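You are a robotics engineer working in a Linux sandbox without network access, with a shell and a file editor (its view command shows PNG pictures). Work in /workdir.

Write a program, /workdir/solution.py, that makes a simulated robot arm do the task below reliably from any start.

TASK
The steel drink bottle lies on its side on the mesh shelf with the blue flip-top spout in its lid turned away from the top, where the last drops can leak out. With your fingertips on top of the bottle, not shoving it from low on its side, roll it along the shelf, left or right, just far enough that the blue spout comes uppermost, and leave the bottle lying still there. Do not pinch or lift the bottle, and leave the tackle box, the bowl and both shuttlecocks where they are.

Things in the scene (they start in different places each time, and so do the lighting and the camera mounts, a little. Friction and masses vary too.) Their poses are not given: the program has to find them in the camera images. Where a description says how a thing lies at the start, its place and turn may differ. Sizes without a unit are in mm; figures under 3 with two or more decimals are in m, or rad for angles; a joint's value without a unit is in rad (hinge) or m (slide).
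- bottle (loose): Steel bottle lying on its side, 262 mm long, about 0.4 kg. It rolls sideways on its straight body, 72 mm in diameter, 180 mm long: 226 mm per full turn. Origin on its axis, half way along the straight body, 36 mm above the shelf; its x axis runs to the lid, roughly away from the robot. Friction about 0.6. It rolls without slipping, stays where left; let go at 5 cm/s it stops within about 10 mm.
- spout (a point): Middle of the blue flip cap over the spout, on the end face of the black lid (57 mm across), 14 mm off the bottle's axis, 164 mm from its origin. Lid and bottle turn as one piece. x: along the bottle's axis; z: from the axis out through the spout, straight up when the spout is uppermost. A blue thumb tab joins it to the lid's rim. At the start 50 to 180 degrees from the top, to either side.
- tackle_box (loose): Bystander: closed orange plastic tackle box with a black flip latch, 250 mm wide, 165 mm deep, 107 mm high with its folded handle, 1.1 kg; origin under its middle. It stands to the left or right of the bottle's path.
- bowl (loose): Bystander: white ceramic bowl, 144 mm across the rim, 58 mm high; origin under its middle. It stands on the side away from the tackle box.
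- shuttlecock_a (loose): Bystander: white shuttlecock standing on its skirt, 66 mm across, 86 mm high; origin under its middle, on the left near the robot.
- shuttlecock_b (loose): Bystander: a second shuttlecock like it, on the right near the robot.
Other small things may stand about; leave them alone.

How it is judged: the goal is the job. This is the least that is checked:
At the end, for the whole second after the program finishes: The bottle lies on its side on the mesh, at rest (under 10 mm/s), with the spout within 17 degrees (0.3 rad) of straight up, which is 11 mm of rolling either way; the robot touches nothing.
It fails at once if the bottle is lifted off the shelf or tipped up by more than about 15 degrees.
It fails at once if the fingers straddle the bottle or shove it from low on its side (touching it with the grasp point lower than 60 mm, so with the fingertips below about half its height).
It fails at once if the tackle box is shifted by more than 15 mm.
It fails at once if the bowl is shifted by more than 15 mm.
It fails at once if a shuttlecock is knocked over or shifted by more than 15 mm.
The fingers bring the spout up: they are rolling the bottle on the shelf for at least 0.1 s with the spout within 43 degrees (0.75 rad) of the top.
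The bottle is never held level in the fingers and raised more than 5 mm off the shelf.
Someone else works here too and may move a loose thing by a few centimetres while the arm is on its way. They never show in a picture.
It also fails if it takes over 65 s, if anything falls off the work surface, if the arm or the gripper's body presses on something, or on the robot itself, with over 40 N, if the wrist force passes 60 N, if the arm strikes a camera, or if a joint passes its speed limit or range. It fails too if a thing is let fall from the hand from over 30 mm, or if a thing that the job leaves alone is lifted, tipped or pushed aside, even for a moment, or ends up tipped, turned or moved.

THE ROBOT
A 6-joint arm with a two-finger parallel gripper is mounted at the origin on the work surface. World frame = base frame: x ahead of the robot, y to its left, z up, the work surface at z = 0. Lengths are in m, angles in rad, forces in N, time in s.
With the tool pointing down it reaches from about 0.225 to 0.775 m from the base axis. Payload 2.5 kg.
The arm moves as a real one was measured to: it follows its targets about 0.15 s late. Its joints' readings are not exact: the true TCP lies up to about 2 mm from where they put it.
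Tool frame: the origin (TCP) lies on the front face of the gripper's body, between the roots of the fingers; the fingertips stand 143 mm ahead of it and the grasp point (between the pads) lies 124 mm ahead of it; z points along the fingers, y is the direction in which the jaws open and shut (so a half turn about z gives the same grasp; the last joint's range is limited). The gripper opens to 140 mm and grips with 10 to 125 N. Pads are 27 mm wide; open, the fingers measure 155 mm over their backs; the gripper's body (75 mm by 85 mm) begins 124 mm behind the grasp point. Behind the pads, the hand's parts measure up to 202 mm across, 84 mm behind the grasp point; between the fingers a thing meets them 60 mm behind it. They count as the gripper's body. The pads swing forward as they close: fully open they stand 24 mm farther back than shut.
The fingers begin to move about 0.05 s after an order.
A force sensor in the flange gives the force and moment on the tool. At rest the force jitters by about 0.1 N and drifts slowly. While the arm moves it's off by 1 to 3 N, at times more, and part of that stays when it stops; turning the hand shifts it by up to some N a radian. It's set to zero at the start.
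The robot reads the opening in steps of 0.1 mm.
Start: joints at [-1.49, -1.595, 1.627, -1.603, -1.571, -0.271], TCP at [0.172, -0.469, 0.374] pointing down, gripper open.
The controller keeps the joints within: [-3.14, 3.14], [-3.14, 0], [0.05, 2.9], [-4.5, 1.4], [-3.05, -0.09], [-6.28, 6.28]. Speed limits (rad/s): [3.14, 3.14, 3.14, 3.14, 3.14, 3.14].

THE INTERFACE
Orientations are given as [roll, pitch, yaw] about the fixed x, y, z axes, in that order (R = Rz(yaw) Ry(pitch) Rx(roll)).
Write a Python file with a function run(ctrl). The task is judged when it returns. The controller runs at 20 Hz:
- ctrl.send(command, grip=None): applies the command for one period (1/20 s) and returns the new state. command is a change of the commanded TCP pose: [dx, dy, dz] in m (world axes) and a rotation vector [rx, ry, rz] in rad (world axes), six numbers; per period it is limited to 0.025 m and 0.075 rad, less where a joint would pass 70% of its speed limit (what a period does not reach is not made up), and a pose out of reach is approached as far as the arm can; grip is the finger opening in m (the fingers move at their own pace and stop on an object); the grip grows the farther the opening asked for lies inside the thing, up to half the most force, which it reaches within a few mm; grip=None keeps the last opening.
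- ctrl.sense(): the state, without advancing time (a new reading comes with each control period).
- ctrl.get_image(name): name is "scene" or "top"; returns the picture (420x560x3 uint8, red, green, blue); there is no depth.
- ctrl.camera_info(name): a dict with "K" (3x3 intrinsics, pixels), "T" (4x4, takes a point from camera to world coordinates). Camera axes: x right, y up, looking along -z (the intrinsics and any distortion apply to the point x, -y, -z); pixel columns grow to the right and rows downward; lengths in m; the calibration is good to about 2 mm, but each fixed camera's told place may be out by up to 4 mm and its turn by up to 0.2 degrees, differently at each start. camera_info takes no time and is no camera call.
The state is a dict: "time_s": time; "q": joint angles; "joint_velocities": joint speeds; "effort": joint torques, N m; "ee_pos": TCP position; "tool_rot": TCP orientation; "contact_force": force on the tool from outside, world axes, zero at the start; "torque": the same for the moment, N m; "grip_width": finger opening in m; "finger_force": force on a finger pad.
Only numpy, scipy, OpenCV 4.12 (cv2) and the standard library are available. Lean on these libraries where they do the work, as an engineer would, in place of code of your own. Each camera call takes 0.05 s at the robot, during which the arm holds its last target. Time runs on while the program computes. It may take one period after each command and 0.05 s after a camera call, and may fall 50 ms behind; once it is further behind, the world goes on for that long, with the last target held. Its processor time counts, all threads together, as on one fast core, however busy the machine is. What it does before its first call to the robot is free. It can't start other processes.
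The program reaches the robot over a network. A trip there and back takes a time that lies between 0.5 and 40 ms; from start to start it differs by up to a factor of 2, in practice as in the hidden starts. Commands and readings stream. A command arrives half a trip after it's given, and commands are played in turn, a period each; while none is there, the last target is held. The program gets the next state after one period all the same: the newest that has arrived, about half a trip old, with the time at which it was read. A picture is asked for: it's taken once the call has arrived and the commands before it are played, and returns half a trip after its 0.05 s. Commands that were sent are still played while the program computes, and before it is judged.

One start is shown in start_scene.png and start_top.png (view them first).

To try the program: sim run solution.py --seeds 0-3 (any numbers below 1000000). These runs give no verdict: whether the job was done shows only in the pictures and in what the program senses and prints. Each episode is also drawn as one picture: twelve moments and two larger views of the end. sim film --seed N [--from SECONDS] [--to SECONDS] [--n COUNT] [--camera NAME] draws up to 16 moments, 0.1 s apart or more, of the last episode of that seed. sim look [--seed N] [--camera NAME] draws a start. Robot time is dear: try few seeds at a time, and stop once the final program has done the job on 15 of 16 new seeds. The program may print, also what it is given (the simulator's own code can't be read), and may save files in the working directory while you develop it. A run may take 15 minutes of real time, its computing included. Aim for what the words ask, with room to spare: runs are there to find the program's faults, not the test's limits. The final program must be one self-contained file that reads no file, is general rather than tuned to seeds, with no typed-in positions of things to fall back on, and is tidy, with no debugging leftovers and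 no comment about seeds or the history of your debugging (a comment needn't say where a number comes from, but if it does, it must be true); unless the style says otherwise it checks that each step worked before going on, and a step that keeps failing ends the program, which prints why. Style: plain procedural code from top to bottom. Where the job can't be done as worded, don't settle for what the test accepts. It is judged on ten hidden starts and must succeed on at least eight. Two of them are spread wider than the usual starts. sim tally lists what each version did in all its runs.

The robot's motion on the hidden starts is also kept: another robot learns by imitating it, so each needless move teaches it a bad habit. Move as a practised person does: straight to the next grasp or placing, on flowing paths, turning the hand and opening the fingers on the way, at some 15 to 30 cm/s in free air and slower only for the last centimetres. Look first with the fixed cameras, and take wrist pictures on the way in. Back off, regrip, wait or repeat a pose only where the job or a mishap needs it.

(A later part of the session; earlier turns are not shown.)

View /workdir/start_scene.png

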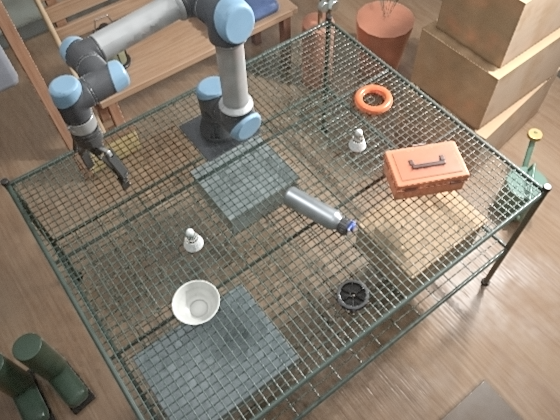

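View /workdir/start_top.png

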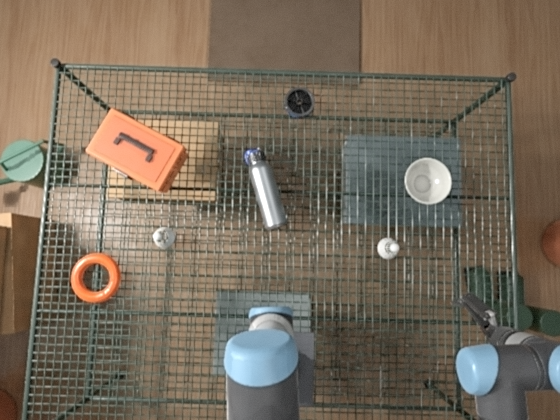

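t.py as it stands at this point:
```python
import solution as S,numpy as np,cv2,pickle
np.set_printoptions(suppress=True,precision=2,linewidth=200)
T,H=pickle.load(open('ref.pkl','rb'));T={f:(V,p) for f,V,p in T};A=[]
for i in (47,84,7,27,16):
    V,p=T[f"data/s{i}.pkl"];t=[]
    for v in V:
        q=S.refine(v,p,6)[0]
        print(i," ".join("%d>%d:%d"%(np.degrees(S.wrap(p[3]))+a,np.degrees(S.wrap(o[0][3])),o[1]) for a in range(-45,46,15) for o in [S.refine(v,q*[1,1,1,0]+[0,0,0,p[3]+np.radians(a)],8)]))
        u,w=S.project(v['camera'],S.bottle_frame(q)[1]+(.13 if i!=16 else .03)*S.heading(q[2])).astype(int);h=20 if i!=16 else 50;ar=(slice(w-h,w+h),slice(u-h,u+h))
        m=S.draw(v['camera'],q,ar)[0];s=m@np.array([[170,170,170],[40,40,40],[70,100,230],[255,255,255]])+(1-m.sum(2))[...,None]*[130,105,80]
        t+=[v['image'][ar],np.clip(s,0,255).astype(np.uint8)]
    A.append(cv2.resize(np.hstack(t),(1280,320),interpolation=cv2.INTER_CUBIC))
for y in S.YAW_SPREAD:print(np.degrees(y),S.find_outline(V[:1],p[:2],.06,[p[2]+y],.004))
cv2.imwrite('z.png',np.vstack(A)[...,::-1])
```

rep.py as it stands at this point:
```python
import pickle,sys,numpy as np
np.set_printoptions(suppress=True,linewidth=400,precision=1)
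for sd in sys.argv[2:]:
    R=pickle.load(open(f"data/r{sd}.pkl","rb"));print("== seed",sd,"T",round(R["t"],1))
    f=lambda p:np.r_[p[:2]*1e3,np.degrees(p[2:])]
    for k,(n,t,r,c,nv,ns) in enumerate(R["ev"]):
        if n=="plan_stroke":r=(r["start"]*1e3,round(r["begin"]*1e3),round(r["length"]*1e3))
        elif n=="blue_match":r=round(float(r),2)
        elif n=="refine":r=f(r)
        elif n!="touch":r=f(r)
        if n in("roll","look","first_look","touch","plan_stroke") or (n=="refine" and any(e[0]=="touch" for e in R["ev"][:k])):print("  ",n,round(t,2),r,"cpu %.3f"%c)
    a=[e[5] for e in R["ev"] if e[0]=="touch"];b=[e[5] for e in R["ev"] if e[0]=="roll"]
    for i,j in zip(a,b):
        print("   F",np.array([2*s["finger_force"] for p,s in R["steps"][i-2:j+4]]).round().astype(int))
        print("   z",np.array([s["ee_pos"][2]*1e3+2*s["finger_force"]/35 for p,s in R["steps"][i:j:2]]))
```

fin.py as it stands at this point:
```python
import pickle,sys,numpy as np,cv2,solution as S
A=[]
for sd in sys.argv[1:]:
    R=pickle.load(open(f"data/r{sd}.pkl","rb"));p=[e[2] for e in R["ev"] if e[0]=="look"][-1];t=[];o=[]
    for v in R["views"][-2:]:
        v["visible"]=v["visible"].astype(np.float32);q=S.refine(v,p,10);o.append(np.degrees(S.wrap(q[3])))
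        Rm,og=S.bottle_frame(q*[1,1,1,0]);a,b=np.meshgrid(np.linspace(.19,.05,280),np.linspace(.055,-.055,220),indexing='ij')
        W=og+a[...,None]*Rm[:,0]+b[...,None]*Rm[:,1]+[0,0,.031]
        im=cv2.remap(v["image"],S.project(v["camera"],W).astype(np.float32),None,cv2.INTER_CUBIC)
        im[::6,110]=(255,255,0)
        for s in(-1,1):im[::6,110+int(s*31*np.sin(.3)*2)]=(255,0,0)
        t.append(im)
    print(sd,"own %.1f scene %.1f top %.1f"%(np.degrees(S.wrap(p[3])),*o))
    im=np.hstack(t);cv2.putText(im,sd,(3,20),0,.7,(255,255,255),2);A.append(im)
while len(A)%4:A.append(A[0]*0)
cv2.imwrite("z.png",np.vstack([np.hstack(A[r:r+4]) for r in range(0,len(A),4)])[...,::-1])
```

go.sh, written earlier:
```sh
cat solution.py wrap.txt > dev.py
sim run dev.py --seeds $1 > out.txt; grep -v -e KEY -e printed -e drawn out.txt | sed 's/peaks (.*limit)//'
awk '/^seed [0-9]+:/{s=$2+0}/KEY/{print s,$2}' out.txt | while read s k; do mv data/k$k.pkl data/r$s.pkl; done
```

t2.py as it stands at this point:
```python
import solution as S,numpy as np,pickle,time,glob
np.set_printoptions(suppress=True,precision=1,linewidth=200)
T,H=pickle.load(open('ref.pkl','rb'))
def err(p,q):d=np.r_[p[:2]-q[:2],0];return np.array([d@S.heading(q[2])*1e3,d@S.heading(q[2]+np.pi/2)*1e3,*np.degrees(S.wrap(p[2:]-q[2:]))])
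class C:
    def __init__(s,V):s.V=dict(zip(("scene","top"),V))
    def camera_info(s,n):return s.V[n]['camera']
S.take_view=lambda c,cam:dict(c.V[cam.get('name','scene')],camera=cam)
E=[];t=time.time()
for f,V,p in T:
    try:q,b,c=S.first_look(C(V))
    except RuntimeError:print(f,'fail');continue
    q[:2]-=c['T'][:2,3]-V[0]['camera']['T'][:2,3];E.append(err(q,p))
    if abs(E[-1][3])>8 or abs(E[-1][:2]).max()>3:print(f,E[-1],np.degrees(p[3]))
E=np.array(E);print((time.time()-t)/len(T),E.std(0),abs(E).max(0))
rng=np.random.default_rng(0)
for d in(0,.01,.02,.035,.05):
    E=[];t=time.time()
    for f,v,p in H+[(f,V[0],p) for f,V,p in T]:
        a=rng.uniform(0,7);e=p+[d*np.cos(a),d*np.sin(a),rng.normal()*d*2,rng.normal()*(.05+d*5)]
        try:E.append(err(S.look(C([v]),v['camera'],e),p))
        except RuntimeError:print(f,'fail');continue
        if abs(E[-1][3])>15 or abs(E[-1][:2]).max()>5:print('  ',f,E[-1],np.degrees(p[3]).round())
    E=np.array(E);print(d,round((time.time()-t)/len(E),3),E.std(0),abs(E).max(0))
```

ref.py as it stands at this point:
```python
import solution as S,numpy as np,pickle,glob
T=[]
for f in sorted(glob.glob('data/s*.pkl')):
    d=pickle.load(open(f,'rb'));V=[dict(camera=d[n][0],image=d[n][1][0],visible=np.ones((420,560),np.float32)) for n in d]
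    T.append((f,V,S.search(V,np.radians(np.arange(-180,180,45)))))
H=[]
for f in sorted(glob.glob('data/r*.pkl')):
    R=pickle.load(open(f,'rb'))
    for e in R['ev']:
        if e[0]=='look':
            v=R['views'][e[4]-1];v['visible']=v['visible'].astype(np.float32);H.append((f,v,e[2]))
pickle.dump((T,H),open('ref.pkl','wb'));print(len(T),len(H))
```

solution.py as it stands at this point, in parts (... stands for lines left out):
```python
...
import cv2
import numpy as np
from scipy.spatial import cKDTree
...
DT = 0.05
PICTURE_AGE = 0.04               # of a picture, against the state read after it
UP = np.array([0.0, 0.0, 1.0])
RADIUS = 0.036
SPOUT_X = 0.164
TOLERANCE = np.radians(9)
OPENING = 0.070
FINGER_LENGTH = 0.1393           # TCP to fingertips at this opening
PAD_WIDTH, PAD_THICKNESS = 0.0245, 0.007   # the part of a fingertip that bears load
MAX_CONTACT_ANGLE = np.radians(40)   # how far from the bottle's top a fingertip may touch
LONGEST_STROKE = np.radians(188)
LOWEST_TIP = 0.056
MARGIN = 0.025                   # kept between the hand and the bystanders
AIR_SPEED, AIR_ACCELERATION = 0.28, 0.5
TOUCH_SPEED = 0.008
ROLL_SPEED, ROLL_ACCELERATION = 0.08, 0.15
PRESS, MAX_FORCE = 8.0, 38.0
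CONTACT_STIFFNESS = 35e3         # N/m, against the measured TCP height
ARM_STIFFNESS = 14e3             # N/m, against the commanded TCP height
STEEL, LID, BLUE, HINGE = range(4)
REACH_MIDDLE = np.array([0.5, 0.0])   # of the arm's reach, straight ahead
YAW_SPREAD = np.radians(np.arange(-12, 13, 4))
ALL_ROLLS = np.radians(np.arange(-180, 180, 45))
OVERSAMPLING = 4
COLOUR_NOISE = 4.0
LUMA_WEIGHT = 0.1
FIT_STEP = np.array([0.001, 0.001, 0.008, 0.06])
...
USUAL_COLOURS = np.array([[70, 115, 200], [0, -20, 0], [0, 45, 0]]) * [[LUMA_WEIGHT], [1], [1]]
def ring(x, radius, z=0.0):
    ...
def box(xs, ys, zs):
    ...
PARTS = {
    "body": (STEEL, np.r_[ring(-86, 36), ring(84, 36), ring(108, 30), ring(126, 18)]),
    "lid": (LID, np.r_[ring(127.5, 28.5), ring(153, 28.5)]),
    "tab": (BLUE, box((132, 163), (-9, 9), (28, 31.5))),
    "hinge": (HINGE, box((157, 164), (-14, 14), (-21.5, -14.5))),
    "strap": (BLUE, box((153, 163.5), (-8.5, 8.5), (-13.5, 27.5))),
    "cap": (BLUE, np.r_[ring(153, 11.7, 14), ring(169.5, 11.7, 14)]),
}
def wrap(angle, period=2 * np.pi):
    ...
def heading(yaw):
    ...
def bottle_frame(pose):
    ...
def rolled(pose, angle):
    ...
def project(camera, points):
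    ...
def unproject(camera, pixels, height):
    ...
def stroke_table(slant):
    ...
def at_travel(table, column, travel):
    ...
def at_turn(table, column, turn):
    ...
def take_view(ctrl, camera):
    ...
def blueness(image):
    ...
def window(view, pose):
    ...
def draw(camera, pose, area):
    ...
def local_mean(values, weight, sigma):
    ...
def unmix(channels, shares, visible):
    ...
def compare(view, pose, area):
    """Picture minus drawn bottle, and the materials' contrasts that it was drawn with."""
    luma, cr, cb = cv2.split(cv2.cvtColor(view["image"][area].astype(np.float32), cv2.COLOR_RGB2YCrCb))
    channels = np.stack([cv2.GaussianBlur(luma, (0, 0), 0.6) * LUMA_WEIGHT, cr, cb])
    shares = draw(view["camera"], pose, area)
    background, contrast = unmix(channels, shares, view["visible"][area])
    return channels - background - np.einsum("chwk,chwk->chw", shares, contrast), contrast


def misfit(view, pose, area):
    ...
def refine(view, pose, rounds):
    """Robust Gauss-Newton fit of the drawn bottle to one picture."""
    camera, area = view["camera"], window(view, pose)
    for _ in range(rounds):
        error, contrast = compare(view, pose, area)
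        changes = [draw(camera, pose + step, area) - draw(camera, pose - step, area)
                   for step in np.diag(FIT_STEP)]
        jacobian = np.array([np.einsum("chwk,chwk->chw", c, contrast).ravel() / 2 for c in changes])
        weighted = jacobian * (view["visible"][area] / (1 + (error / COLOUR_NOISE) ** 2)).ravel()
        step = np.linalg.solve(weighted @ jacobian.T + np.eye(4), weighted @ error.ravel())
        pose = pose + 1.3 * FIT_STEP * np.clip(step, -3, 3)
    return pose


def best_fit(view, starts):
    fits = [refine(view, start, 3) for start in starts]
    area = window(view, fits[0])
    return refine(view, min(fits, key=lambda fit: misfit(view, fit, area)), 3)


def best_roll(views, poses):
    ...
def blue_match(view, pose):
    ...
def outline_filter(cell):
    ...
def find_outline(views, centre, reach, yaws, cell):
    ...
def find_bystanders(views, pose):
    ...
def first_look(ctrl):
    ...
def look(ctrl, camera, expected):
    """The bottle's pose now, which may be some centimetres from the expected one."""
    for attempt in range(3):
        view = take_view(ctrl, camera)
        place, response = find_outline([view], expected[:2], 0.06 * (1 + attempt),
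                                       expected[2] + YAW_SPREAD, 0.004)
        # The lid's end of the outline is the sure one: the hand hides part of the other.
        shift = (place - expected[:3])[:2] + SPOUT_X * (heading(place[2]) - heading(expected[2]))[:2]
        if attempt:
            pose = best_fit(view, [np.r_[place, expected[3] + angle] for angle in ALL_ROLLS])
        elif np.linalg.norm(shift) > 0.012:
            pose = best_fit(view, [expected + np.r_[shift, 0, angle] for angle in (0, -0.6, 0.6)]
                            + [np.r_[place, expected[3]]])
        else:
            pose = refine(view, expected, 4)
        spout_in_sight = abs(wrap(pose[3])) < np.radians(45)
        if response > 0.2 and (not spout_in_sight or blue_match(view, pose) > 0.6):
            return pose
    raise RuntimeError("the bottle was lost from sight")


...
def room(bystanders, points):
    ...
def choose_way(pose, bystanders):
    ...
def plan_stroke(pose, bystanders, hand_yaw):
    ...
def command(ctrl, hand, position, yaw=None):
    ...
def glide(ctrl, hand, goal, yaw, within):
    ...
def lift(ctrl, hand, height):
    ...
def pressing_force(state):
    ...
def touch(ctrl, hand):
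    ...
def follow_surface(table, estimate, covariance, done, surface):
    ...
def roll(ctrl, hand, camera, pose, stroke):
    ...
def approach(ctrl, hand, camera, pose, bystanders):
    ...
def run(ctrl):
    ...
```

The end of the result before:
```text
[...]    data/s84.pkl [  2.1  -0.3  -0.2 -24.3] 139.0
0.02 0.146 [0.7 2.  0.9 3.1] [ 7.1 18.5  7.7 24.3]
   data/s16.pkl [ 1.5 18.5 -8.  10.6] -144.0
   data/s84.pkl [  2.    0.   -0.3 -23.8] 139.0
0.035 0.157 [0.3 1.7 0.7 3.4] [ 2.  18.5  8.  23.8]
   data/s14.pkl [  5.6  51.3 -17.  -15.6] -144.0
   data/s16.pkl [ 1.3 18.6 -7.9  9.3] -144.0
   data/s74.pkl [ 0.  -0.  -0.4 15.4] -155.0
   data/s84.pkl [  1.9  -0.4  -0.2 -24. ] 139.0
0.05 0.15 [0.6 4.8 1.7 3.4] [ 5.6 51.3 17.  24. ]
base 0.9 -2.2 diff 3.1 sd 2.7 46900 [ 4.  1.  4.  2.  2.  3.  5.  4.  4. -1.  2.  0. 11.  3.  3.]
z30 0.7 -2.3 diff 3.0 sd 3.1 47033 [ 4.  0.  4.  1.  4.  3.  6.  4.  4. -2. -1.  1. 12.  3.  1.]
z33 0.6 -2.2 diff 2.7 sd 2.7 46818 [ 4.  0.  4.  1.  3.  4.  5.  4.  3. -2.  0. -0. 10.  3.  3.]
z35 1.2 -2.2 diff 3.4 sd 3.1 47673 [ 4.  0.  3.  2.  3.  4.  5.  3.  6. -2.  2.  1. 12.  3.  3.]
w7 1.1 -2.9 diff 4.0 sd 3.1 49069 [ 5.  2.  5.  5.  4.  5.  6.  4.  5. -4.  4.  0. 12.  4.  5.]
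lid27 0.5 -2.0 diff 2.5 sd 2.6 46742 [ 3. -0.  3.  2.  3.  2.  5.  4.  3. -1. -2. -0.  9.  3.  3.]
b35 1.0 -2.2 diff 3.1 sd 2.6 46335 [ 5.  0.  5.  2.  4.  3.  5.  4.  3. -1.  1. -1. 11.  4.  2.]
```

```bash
cd /workdir; export OMP_NUM_THREADS=1; cat > t.py <<'E'
import solution as S,numpy as np,cv2,pickle
np.set_printoptions(suppress=True,precision=1,linewidth=200)
T,H=pickle.load(open('ref.pkl','rb'));T={f:(V,p) for f,V,p in T}
def err(p,q):d=np.r_[p[:2]-q[:2],0];return np.array([d@S.heading(q[2])*1e3,d@S.heading(q[2]+np.pi/2)*1e3,*np.degrees(S.wrap(p[2:]-q[2:]))])
for i in (16,14,46,0,11):
    V,p=T[f"data/s{i}.pkl"];v=V[0];ar=S.window(v,p)
    for dy in(-16,-8,-4,0,4,8):
        y=p[2]+np.radians(dy);q=np.r_[p[:2]+.14*(S.heading(p[2])-S.heading(y))[:2],y,p[3]];o=S.refine(v,q,6)
        e,_=S.compare(v,o,ar);print(i,dy,err(o,p),int(S.misfit(v,o,ar)),np.log1p((e/4)**2).sum((1,2)))
E
python3 t.py
```

```text
16 -16 [  1.8  26.  -10.7  10.3] 1819 [769.8 658.2 391.1]
16 -8 [ 1.3 18.4 -7.8  9.1] 1672 [763.9 579.5 328.6]
16 -4 [ 1.3 18.6 -7.9  8.8] 1667 [765.7 578.1 323.2]
16 0 [-0.2 -0.1  0.1 -0.6] 1695 [761.1 596.3 337.7]
16 4 [ 0.1 -7.2  2.9 -2.7] 1693 [737.2 607.8 348.5]
16 8 [ 0.2 -9.1  3.7 -4.2] 1687 [716.7 616.7 354.6]
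14 -16 [  2.4  27.4 -11.3  10.6] 1773 [682.3 596.2 495.5]
14 -8 [ 0.6  2.1 -1.6  7.7] 1598 [646.7 538.7 412.8]
14 -4 [ 0.1  0.6 -0.2  0.2] 1574 [650.4 529.9 394.4]
14 0 [ 0.2  0.2 -0.1  0.8] 1570 [649.6 529.  391.8]
14 4 [-0.  -0.4  0.3 -0.9] 1569 [652.3 527.  390.5]
14 8 [ 0.1 -1.1  0.5 -1.2] 1574 [653.5 528.8 392.4]
46 -16 [  1.9  26.3 -10.    9.6] 2354 [1109.8  592.2  652.9]
46 -8 [ 0.4 10.7 -4.3  4.6] 2382 [1152.5  599.2  631.1]
46 -4 [-0.3  0.4 -0.2 -1.3] 2066 [1061.8  521.   483.5]
46 0 [-0.1  0.2 -0.1 -0.6] 2066 [1058.4  522.5  485.4]
46 4 [-0.1 -0.   0.  -0.2] 2067 [1055.8  523.3  488.3]
46 8 [-0.2 -0.9  0.3 -0.1] 2068 [1047.2  524.9  496.9]
0 -16 [  1.3  29.3 -11.2   5.9] 1595 [805.6 411.7 378.2]
0 -8 [ 0.1 15.2 -6.2  5. ] 1550 [830.9 384.  335.6]
0 -4 [-0.   0.   0.  -0.9] 1281 [709.9 320.3 251.4]
0 0 [0.  0.  0.  0.2] 1280 [709.3 320.4 250.7]
0 4 [-0.3 -0.1  0.1 -3.1] 1277 [707.7 319.1 251.1]
0 8 [-0.2 -0.2  0.1 -0.8] 1281 [709.4 320.  252.2]
11 -16 [ 2.7 25.6 -9.8 11.4] 2617 [1092.7  805.6  719.6]
11 -8 [ 0.4  4.4 -2.  -0.7] 2386 [1073.2  703.8  609.8]
11 -4 [ 0.  -0.5  0.3 -0. ] 2261 [1026.2  676.9  558.7]
11 0 [-0.1 -0.5  0.2  0.8] 2261 [1025.9  677.1  558.6]
11 4 [-0.  -0.4  0.1 -0.8] 2261 [1025.4  676.6  559.6]
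11 8 [-0.3 -0.4  0.2  3. ] 2255 [1027.5  673.6  554.2]
```

```bash
cd /workdir; export OMP_NUM_THREADS=1; python3 - <<'E'
s=open('solution.py').read()
def rep(a,b,n=1):
    global s
    assert s.count(a)==n,a
    s=s.replace(a,b)
rep('''    fits = [refine(view, start, 3) for start in starts]
    area = window(view, fits[0])
    return refine(view, min(fits, key=lambda fit: misfit(view, fit, area)), 3)
''','''    """The best of the fits from several starts; the first one's yaw is favoured."""
    fits = [refine(view, start, 3) for start in starts]
    area = window(view, fits[0])
    costs = [misfit(view, fit, area) * (1 + 0.4 * abs(fit[2] - starts[0][2])) for fit in fits]
    return refine(view, fits[np.argmin(costs)], 3)
''')
open('solution.py','w').write(s)
E
sed -i 's/rng.normal()\*d\*2/rng.normal()*(.01+d*.7)/; s/for d in(0,.01,.02,.035,.05)/for d in(0,.02,.027,.035,.05)/' t2.py; python3 t2.py
```

```text
data/s27.pkl [-0.4  0.2  0.2 20.4] -83.13542214594035
data/s74.pkl [  0.6  -0.2  -0.1 -14.1] -154.9188956994239
data/s75.pkl [ 0.1  0.2  0.1 14.8] -70.1594153664735
data/s84.pkl [  1.9  -0.2  -0.7 -17.4] 139.39704621758335
0.48413423299789426 [0.3 0.2 0.4 4.6] [ 1.9  1.   1.5 20.4]
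0 0.049 [0.1 0.3 0.1 1.3] [0.7 1.2 0.7 4.9]
   data/r21.pkl [ 5.1  0.1  0.2 -2.7] -139.0
   data/s43.pkl [ 1.  16.5 -7.4 12.8] -155.0
   data/s60.pkl [ 1.3 20.2 -7.  -2.3] -75.0
   data/s84.pkl [  2.   -0.2  -0.3 -23.5] 139.0
0.02 0.149 [0.7 2.4 0.9 2.9] [ 5.1 20.2  7.4 23.5]
   data/r20.pkl [13.4 -4.2 -4.  36.8] 154.0
   data/s84.pkl [  1.7   0.   -0.2 -20.2] 139.0
0.027 0.146 [1.2 0.5 0.4 4.1] [13.4  4.2  4.  36.8]
   data/s84.pkl [  2.    0.4  -0.6 -27.1] 139.0
0.035 0.15 [0.3 0.3 0.2 3. ] [ 2.   1.2  0.7 27.1]
   data/r7.pkl [-1.3 -0.3  0.  20.9] 129.0
   data/s16.pkl [ 1.2 18.4 -7.8  8.8] -144.0
   data/s84.pkl [  1.9  -0.1  -0.3 -24. ] 139.0
0.05 0.158 [0.3 1.7 0.7 3.4] [ 1.9 18.4  7.8 24. ]
```

```bash
cd /workdir; export OMP_NUM_THREADS=1; python3 - <<'E'
s=open('solution.py').read()
a=s.index("        if attempt:");b=s.index("        spout_in_sight")
s=s[:a]+'''        pose = refine(view, expected, 4) if np.linalg.norm(shift) < 0.012 else None
        if attempt:
            pose = best_fit(view, [np.r_[place, expected[3] + angle] for angle in ALL_ROLLS])
        elif pose is None or np.linalg.norm((pose - expected)[:2]) > 0.005:
            pose = best_fit(view, [expected + np.r_[shift, 0, angle] for angle in (0, -0.6, 0.6)]
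                            + [np.r_[place, expected[3]]])
'''+s[b:]
open('solution.py','w').write(s)
E
python3 t2.py | tail -n +5; bash go.sh 74,31,47,53,25,16;  python3 rep.py v 74 31 47 53 25 16 |grep -v "   z"; python3 fin.py 74 31 47 53 25 16
```

View /workdir/z.png

```text
0.4724986284971237 [0.3 0.2 0.4 4.6] [ 1.9  1.   1.5 20.4]
0 0.046 [0.1 0.3 0.1 1.3] [0.7 1.2 0.7 4.9]
   data/s84.pkl [  2.   -0.2  -0.3 -23.5] 139.0
0.02 0.154 [0.3 0.3 0.2 2.5] [ 2.   1.2  0.5 23.5]
   data/s84.pkl [  1.7   0.   -0.2 -20.2] 139.0
0.027 0.154 [0.3 0.4 0.2 2.5] [ 1.7  1.4  0.6 20.2]
   data/s84.pkl [  2.    0.4  -0.6 -27.1] 139.0
0.035 0.159 [0.3 0.3 0.2 3. ] [ 2.   1.2  0.7 27.1]
   data/r7.pkl [-1.3 -0.3  0.  20.9] 129.0
   data/s16.pkl [ 1.2 18.4 -7.8  8.8] -144.0
   data/s84.pkl [  1.9  -0.1  -0.3 -24. ] 139.0
0.05 0.151 [0.3 1.7 0.7 3.4] [ 1.9 18.4  7.8 24. ]
seed 74: ran (11.8 s, 0.49 s of it while the program computed)
  : {'wrist_N': 11.89, 'joint_speed': 0.3}
    Done: the spout is -3 degrees from the top.
seed 31: ran (15.04 s, 0.88 s of it while the program computed)
  : {'wrist_N': 12.99, 'joint_speed': 0.22}; upsets: ['bottle was moved 18 mm at 1.9 s']
    Done: the spout is 1 degrees from the top.
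seed 47: ran (10.2 s, 0.72 s of it while the program computed)
  : {'wrist_N': 13.32, 'joint_speed': 0.25}
    Done: the spout is -8 degrees from the top.
seed 53: ran (10.48 s, 0.43 s of it while the program computed)
  : {'wrist_N': 10.17, 'joint_speed': 0.34}
    Done: the spout is 4 degrees from the top.
seed 25: ran (9.33 s, 0.59 s of it while the program computed)
  : {'wrist_N': 9.34, 'joint_speed': 0.23}
    Done: the spout is -0 degrees from the top.
seed 16: ran (11.88 s, 0.72 s of it while the program computed)
  : {'wrist_N': 12.07, 'joint_speed': 0.26}; upsets: ['bottle was moved 20 mm at 2.2 s']
    Done: the spout is -0 degrees from the top.
6 run
== seed 74 T 8.3
   first_look 0.57 [ 466.7   88.9   37.7 -168.4] cpu 0.509
   plan_stroke 0.57 (array([434.9, 130. , 211.3]), -105, 210) cpu 0.002
   look 3.33 [ 466.8   88.1   38.  -155.7] cpu 0.059
   plan_stroke 3.33 (array([434.9, 130. , 211.3]), -105, 210) cpu 0.001
   look 3.9 [ 466.1   88.7   37.7 -155.4] cpu 0.072
   touch 4.6 True cpu 0.010
   refine 7.02 [511.7  28.3  37.4 -22.7] cpu 0.029
   refine 7.13 [514.4  25.   37.8 -17.7] cpu 0.042
   refine 7.6 [520.9  15.   38.7  -4.3] cpu 0.032
   roll 7.75 [521.2  16.2  37.8  -0. ] cpu 0.169
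   refine 8.27 [521.4  15.1  38.1  -2.9] cpu 0.033
   look 8.27 [521.4  15.1  38.1  -2.9] cpu 0.054
   F [ 0  1  3  4  4  4  5  5  6  7  7  8  9 10 11 11 11 11 11 10  9  8  7  6  6  6  6  5  5  4  3  3  2  2  1  5  8  9 10 11 11 10  9  8  7  6  5  5  5  5  4  4  3  3  3  4  4  4  5  5  5  5  4  0  0]
== seed 31 T 11.5
   first_look 0.61 [ 507.6 -188.8  -13.3 -148.9] cpu 0.547
   plan_stroke 0.61 (array([ 500. , -221. ,  213.3]), -66, 133) cpu 0.002
   look 2.64 [ 508.4 -171.7  -13.1  225.5] cpu 0.174
   plan_stroke 2.64 (array([ 500.8, -204. ,  213.3]), -66, 133) cpu 0.002
   look 3.26 [ 508.4 -171.7  -13.2  225.1] cpu 0.057
   touch 3.81 True cpu 0.007
   roll 6.11 [ 523.4 -107.3  -13.1  105.8] cpu 0.038
   refine 6.67 [ 528.2 -105.4  -15.4  111.8] cpu 0.038
   refine 6.67 [ 528.5 -107.3  -15.2  110.9] cpu 0.040
   refine 6.73 [ 528.6 -107.7  -15.   102. ] cpu 0.033
   refine 6.73 [ 527.7 -107.4  -15.   121.2] cpu 0.041
   refine 6.8 [ 528.6 -105.1  -15.8  112.6] cpu 0.035
   refine 6.8 [ 528.4 -105.7  -15.4  111.1] cpu 0.026
   look 6.8 [ 528.4 -105.7  -15.4  111.1] cpu 0.251
   plan_stroke 6.8 (array([ 519.1, -139.3,  213.3]), -70, 140) cpu 0.001
   refine 7.72 [ 527.7 -105.7  -15.2  116.1] cpu 0.037
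   look 7.72 [ 527.7 -105.7  -15.2  116.1] cpu 0.056
   touch 8.22 True cpu 0.007
   refine 9.73 [536.5 -64.4 -14.4  54.3] cpu 0.051
   refine 10.34 [541.6 -42.  -14.5  19.5] cpu 0.035
   refine 10.8 [544.6 -30.1 -14.5   1.7] cpu 0.038
   roll 10.95 [544.7 -30.1 -14.5  -0. ] cpu 0.181
   refine 11.52 [544.2 -32.1 -13.2   1.1] cpu 0.040
   look 11.52 [544.2 -32.1 -13.2   1.1] cpu 0.062
   F [0 1 4 5 5 5 6 7 7 8 9 9 9 9 7 6 5 4 3 3 3 3 3 3 3 3 2 1 4 6 7 8 7 6 4 4 4 4 4 3 3 3 3 3 3 3 3 3 3 1 0 0]
   F [ 0  1  4  5  5  5  6  6  7  8  9 10 11 11 10 10  9  9  9  9  9  9  9  8  6  5  4  5  8 11 12 11 11 11 10 10 10 10 10 11 10  8  5  4  4  4  4  5  5  6  7  7  8  8  6  0  0]
== seed 47 T 6.7
   first_look 0.61 [523.1 129.1  20.  -46.9] cpu 0.548
   plan_stroke 0.61 (array([518.1, 142.9, 213.3]), -29, 59) cpu 0.001
   look 3.57 [521.8 129.3  19.2 -57.6] cpu 0.065
   plan_stroke 3.57 (array([518.1, 142.9, 213.3]), -29, 59) cpu 0.001
   look 4.17 [521.1 131.1  18.4 -56.6] cpu 0.064
   touch 4.62 True cpu 0.007
   refine 5.48 [526.1 113.8  20.8 -17.5] cpu 0.036
   refine 5.89 [530.9 102.   21.   -8.8] cpu 0.052
   roll 6.09 [530.  103.6  20.8  -0. ] cpu 0.125
   refine 6.67 [530.9 102.3  20.1  -8.4] cpu 0.051
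   look 6.67 [530.9 102.3  20.1  -8.4] cpu 0.091
   F [ 0  8 13 13 10  8  7  7  7  7  8  8  8  8  8  7  4  2  5  6  8  8  9  9  9  8  8  8  8  3  0  0]
== seed 53 T 7.0
   first_look 0.55 [494.5 117.8  47.   74.7] cpu 0.524
   plan_stroke 0.55 (array([511.7, 101.8, 213.3]), -47, 94) cpu 0.002
   look 3.37 [493.1 119.4  46.3  75. ] cpu 0.057
   plan_stroke 3.37 (array([511.7, 101.8, 213.3]), -47, 94) cpu 0.001
   look 3.88 [493.  119.3  46.4  75.7] cpu 0.059
   touch 4.33 True cpu 0.006
   refine 5.3 [477.7 132.9  46.2  45.9] cpu 0.028
   refine 5.82 [463.8 145.7  46.5  19.5] cpu 0.026
   refine 6.28 [456.6 152.8  47.8   7.6] cpu 0.026
   roll 6.43 [455.  154.   46.5   0.3] cpu 0.125
   refine 6.95 [456.6 152.9  48.    3.9] cpu 0.031
   look 6.95 [456.6 152.9  48.    3.9] cpu 0.052
   F [ 0  4  9 11  8  7  7  6  6  6  6  6  6  6  6  6  6  6  5  3  4  4  5  6  7  7  7  7  7  7  7  7  7  7  7  7  6  6  6  6  6  4  0  0]
== seed 25 T 5.8
   first_look 0.64 [ 469.6 -179.4   -1.3   51.5] cpu 0.651
   plan_stroke 0.64 (array([ 469.3, -195.6,  213.3]), -32, 65) cpu 0.001
   look 2.51 [ 469.7 -178.6   -2.4   51.7] cpu 0.060
   plan_stroke 2.51 (array([ 469.3, -195.6,  213.3]), -32, 65) cpu 0.001
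   look 3.14 [ 469.7 -178.3   -2.5   51.9] cpu 0.090
   touch 3.59 True cpu 0.007
   refine 4.15 [ 470.  -173.6   -2.1   44.5] cpu 0.037
   refine 4.62 [ 469.9 -157.4   -2.2   22.4] cpu 0.037
   refine 5.13 [ 470.6 -144.7   -2.     0.9] cpu 0.037
   roll 5.28 [ 470.5 -143.4   -2.2    0.2] cpu 0.152
   refine 5.79 [ 470.4 -144.2   -1.7   -0.5] cpu 0.036
   look 5.79 [ 470.4 -144.2   -1.7   -0.5] cpu 0.060
   F [ 0  3  8 10  8  7  7  6  6  6  6  5  5  4  5  5  5  4  2  1  5  6  7  7  7  6  5  4  4  4  4  4  4  2  0  0]
== seed 16 T 8.3
   first_look 0.66 [ 417.9   27.7    5.8 -143.9] cpu 0.611
   plan_stroke 0.66 (array([413.4,  72.4, 212.8]), -90, 180) cpu 0.002
   look 3.35 [ 438.9   23.3    6.1 -141.4] cpu 0.200
   plan_stroke 3.35 (array([434.1,  67.9, 212.8]), -90, 180) cpu 0.001
   look 3.97 [ 438.7   22.7    6.3 -142. ] cpu 0.062
   touch 4.72 True cpu 0.012
   refine 6.78 [445.  -36.8   6.1 -34.4] cpu 0.052
   refine 7.1 [446.8 -55.1   9.4 -20.2] cpu 0.052
   refine 7.57 [446.6 -63.5   8.4  -2.8] cpu 0.052
   roll 7.77 [448.9 -67.7   9.4   0. ] cpu 0.233
   refine 8.34 [446.7 -66.5   9.   -0.3] cpu 0.053
   look 8.34 [446.7 -66.5   9.   -0.3] cpu 0.083
   F [ 0  2  5  7  6  6  7  7  7  7  8  8  9  9 10 11 11 12 11 10  9  8  7  7  7  7  6  6  4  3  3  2  1  4  6  7  7  8  8  7  7  6  6  5  5  5  5  4  3  3  2  2  2  2  2  3  3  4  4  4  3  0  0]
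74 own -2.9 scene -3.2 top -13.9
31 own 1.1 scene -0.1 top 0.6
47 own -8.4 scene -7.9 top -10.2
53 own 3.9 scene 3.3 top -2.9
25 own -0.5 scene -0.5 top 0.5
16 own -0.3 scene -1.4 top -6.3
```

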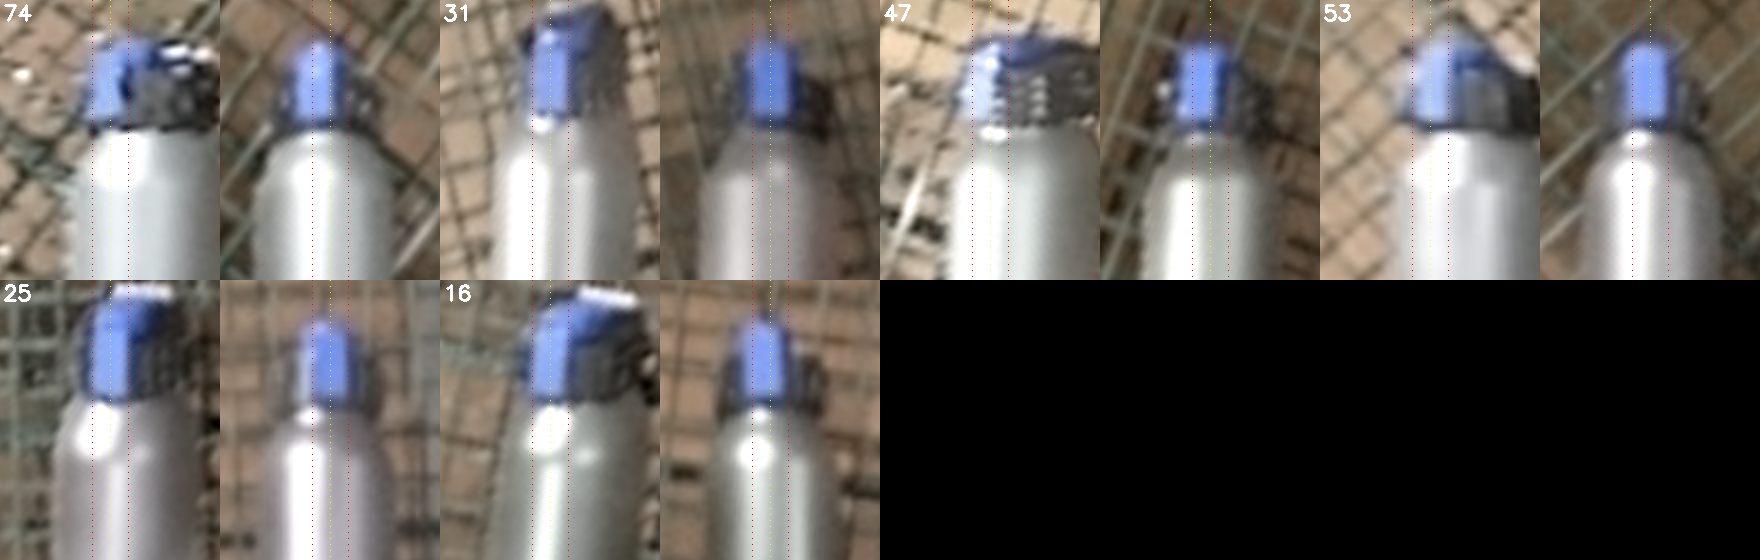

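```bash
cd /workdir; export OMP_NUM_THREADS=1; cat > cal3.py <<'E'
import solution as S,numpy as np,pickle,glob,sys
from solution import *
np.set_printoptions(suppress=True,precision=0,linewidth=220)
F=[];names=[]
for f in sorted(glob.glob('data/r*.pkl')):
    R=pickle.load(open(f,'rb'));l=[e[2] for e in R['ev'] if e[0]=='look']
    if l:
        for v in R['views'][-2:]:v['visible']=v['visible'].astype(np.float32)
        F.append((R['views'][-2:],l[-1]));names.append(f[6:-4])
nf=len(F);T,H=pickle.load(open('ref.pkl','rb'))
def report():
    O=[];A=[]
    for V,p in F[:nf]:
        Q=[refine(v,p,10) for v in V];O.append([np.degrees(wrap(q[3])) for q in Q])
        t,o=bottle_frame(p*[1,1,1,0]);A.append([np.degrees(np.arctan2(-e[1],e[2])) for v in V for e in [(v['camera']['T'][:3,3]-o)@t]])
    O=np.array(O);A=np.array(A);k=A[:,0].argsort();d=O[:,0]-O[:,1]
    print('view',A[k,0]);print('vtop',A[k,1]);print('scn ',O[k,0]);print('top ',O[k,1]);print('diff',d[k],"%.1f %.1f"%(d.mean(),d.std()))
if __name__=="__main__":
  print(names);report()
  F+=[(V,p) for f,V,p in T[::2]]
  G0=dict(x0=-86,xs=84,rb=36,xm=108,rm=30,xn=126,rn=18,l0=127.5,l1=153,lr=28.5,cr=11.7,c1=169.5,sz0=-13.5,sz1=27.5,sw=8.5,s1=163.5,t0=132,t1=163,ti=27,tz=31.5,tw=9,h0=157,h1=164,hz0=-21.5,hz1=-14.5,hw=14)
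  def setg(g):S.PARTS.update(body=(STEEL,np.r_[ring(g['x0'],g['rb']),ring(g['xs'],g['rb']),ring(g['xm'],g['rm']),ring(g['xn'],g['rn'])]),lid=(LID,np.r_[ring(g['l0'],g['lr']),ring(g['l1'],g['lr'])]),
    tab=(BLUE,box((g['t0'],g['t1']),(-g['tw'],g['tw']),(g['ti'],g['tz']))),hinge=(HINGE,box((g['h0'],g['h1']),(-g['hw'],g['hw']),(g['hz0'],g['hz1']))),strap=(BLUE,box((g['l1'],g['s1']),(-g['sw'],g['sw']),(g['sz0'],g['sz1']))),cap=(BLUE,np.r_[ring(g['l1'],g['cr'],14),ring(g['c1'],g['cr'],14)]))
  X=[]
  for V,p in F:
    a,b=[refine(v,p,6) for v in V];X.append(np.r_[a[:2],b[:2],(a[2]+b[2])/2,best_roll(V,[a,b])])
  g=dict(G0);keys=list(g);n=len(keys);N=n+6*len(F);idx=[[0,1,4,5],[2,3,4,5]];ST=np.array([.001]*4+[.008,.06])
  for it in range(12):
    Hh=np.zeros((N,N));b=np.zeros(N);E=0
    for i,(V,_) in enumerate(F):
      for j,v in enumerate(V):
        setg(g);p=X[i][idx[j]];ar=window(v,p);e,C=compare(v,p,ar);c=v['camera']
        def dr(gg,pp):setg(gg);return np.einsum("chwk,chwk->chw",draw(c,pp,ar),C).ravel()
        J=np.array([dr({**g,k:g[k]+1},p)-dr({**g,k:g[k]-1},p) for k in keys]+[dr(g,p+s)-dr(g,p-s) for s in np.diag(FIT_STEP)])/2
        W=J*(v['visible'][ar]/(1+(e/4)**2)).ravel();ii=np.r_[np.arange(n),n+6*i+np.array(idx[j])]
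        Hh[np.ix_(ii,ii)]+=W@J.T;b[ii]+=W@e.ravel();E+=np.log1p((e/4)**2).sum()
    b[:n]+=30*np.array([G0[k]-g[k] for k in keys]);s=np.linalg.solve(Hh+np.diag(np.r_[np.full(n,60),np.ones(N-n)]),b)
    for k,d in zip(keys,s):g[k]+=float(d)
    g['c1']=169.5
    for i in range(len(F)):X[i]+=ST*s[n+6*i:n+6*i+6]
    if it%4==3:print(int(E),{k:round(v,1) for k,v in g.items()})
  setg(g);report()
E
python3 cal3.py
```

```text
['1', '10', '15', '16', '17', '18', '19', '20', '21', '22', '23', '24', '25', '3', '31', '47', '5', '53', '6', '7', '74']
view [ 6.  6.  8. 11. 12. 15. 16. 16. 19. 20. 20. 24. 25. 25. 26. 27. 31. 32. 33. 35. 36.]
vtop [-3.  4. -4. -0. -0.  0. -6.  0.  6.  4.  4. -3.  8.  3.  9. -5.  2. -5. 11.  5.  0.]
scn  [-1. -1.  1. -0.  3. -0. -0. -3. -1.  5. -1. -1.  3.  2.  3. -3. -8. -3.  2.  6.  3.]
top  [  1.  -4.   0.  -2.  -1.   1.   0.  -7.  -2.   2.  -3.  -6.  -1.  -2.  -3.  -5. -10. -14.  -1.  -5.  -3.]
diff [-1.  4.  1.  2.  4. -1. -1.  3.  0.  3.  2.  5.  4.  4.  5.  2.  2. 11.  3. 11.  6.] 3.3 3.2
184500 {'x0': -83.7, 'xs': 86.7, 'rb': 33.6, 'xm': 107.6, 'rm': 30.6, 'xn': 127.5, 'rn': 16.6, 'l0': 127.2, 'l1': 152.7, 'lr': 27.9, 'cr': 11.6, 'c1': 169.5, 'sz0': -11.4, 'sz1': 27.6, 'sw': 7.5, 's1': 163.0, 't0': 130.8, 't1': 163.5, 'ti': 27.9, 'tz': 30.7, 'tw': 10.3, 'h0': 157.2, 'h1': 165.4, 'hz0': -21.0, 'hz1': -14.4, 'hw': 14.8}
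184673 {'x0': -83.4, 'xs': 86.1, 'rb': 33.3, 'xm': 107.2, 'rm': 30.8, 'xn': 127.8, 'rn': 16.5, 'l0': 127.1, 'l1': 152.7, 'lr': 28.0, 'cr': 11.6, 'c1': 169.5, 'sz0': -11.2, 'sz1': 27.8, 'sw': 7.3, 's1': 162.9, 't0': 130.6, 't1': 163.5, 'ti': 28.1, 'tz': 30.4, 'tw': 10.5, 'h0': 156.8, 'h1': 166.0, 'hz0': -20.6, 'hz1': -15.3, 'hw': 15.2}
185010 {'x0': -83.5, 'xs': 84.8, 'rb': 33.3, 'xm': 107.2, 'rm': 30.8, 'xn': 127.7, 'rn': 16.5, 'l0': 127.1, 'l1': 152.6, 'lr': 28.0, 'cr': 11.5, 'c1': 169.5, 'sz0': -11.1, 'sz1': 27.8, 'sw': 7.3, 's1': 162.9, 't0': 130.4, 't1': 163.6, 'ti': 28.2, 'tz': 30.4, 'tw': 10.6, 'h0': 156.8, 'h1': 166.0, 'hz0': -20.6, 'hz1': -15.2, 'hw': 15.3}
view [ 6.  6.  8. 11. 12. 15. 16. 16. 19. 20. 20. 24. 25. 25. 26. 27. 31. 32. 33. 35. 36.]
vtop [-3.  4. -4. -0. -0.  0. -6.  0.  6.  4.  4. -3.  8.  3.  9. -5.  2. -5. 11.  5.  0.]
scn  [ -1.  -1.  -1.  -2.   1.  -1.  -3.  -6.  -4.   2.  -4.  -5.   0.  -1.  -0.  -7. -11.  -6.   1.   1.   2.]
top  [ -1.  -6.   1.  -2.  -2.   2.   0.  -8.  -0.   3.  -5.  -7.  -1.  -2.  -2.  -6. -12. -15.   0.  -5.  -3.]
diff [-1.  4. -2. -0.  3. -3. -4.  2. -3. -1.  1.  2.  1.  0.  2. -1.  1.  9.  0.  6.  5.] 1.0 3.0
```

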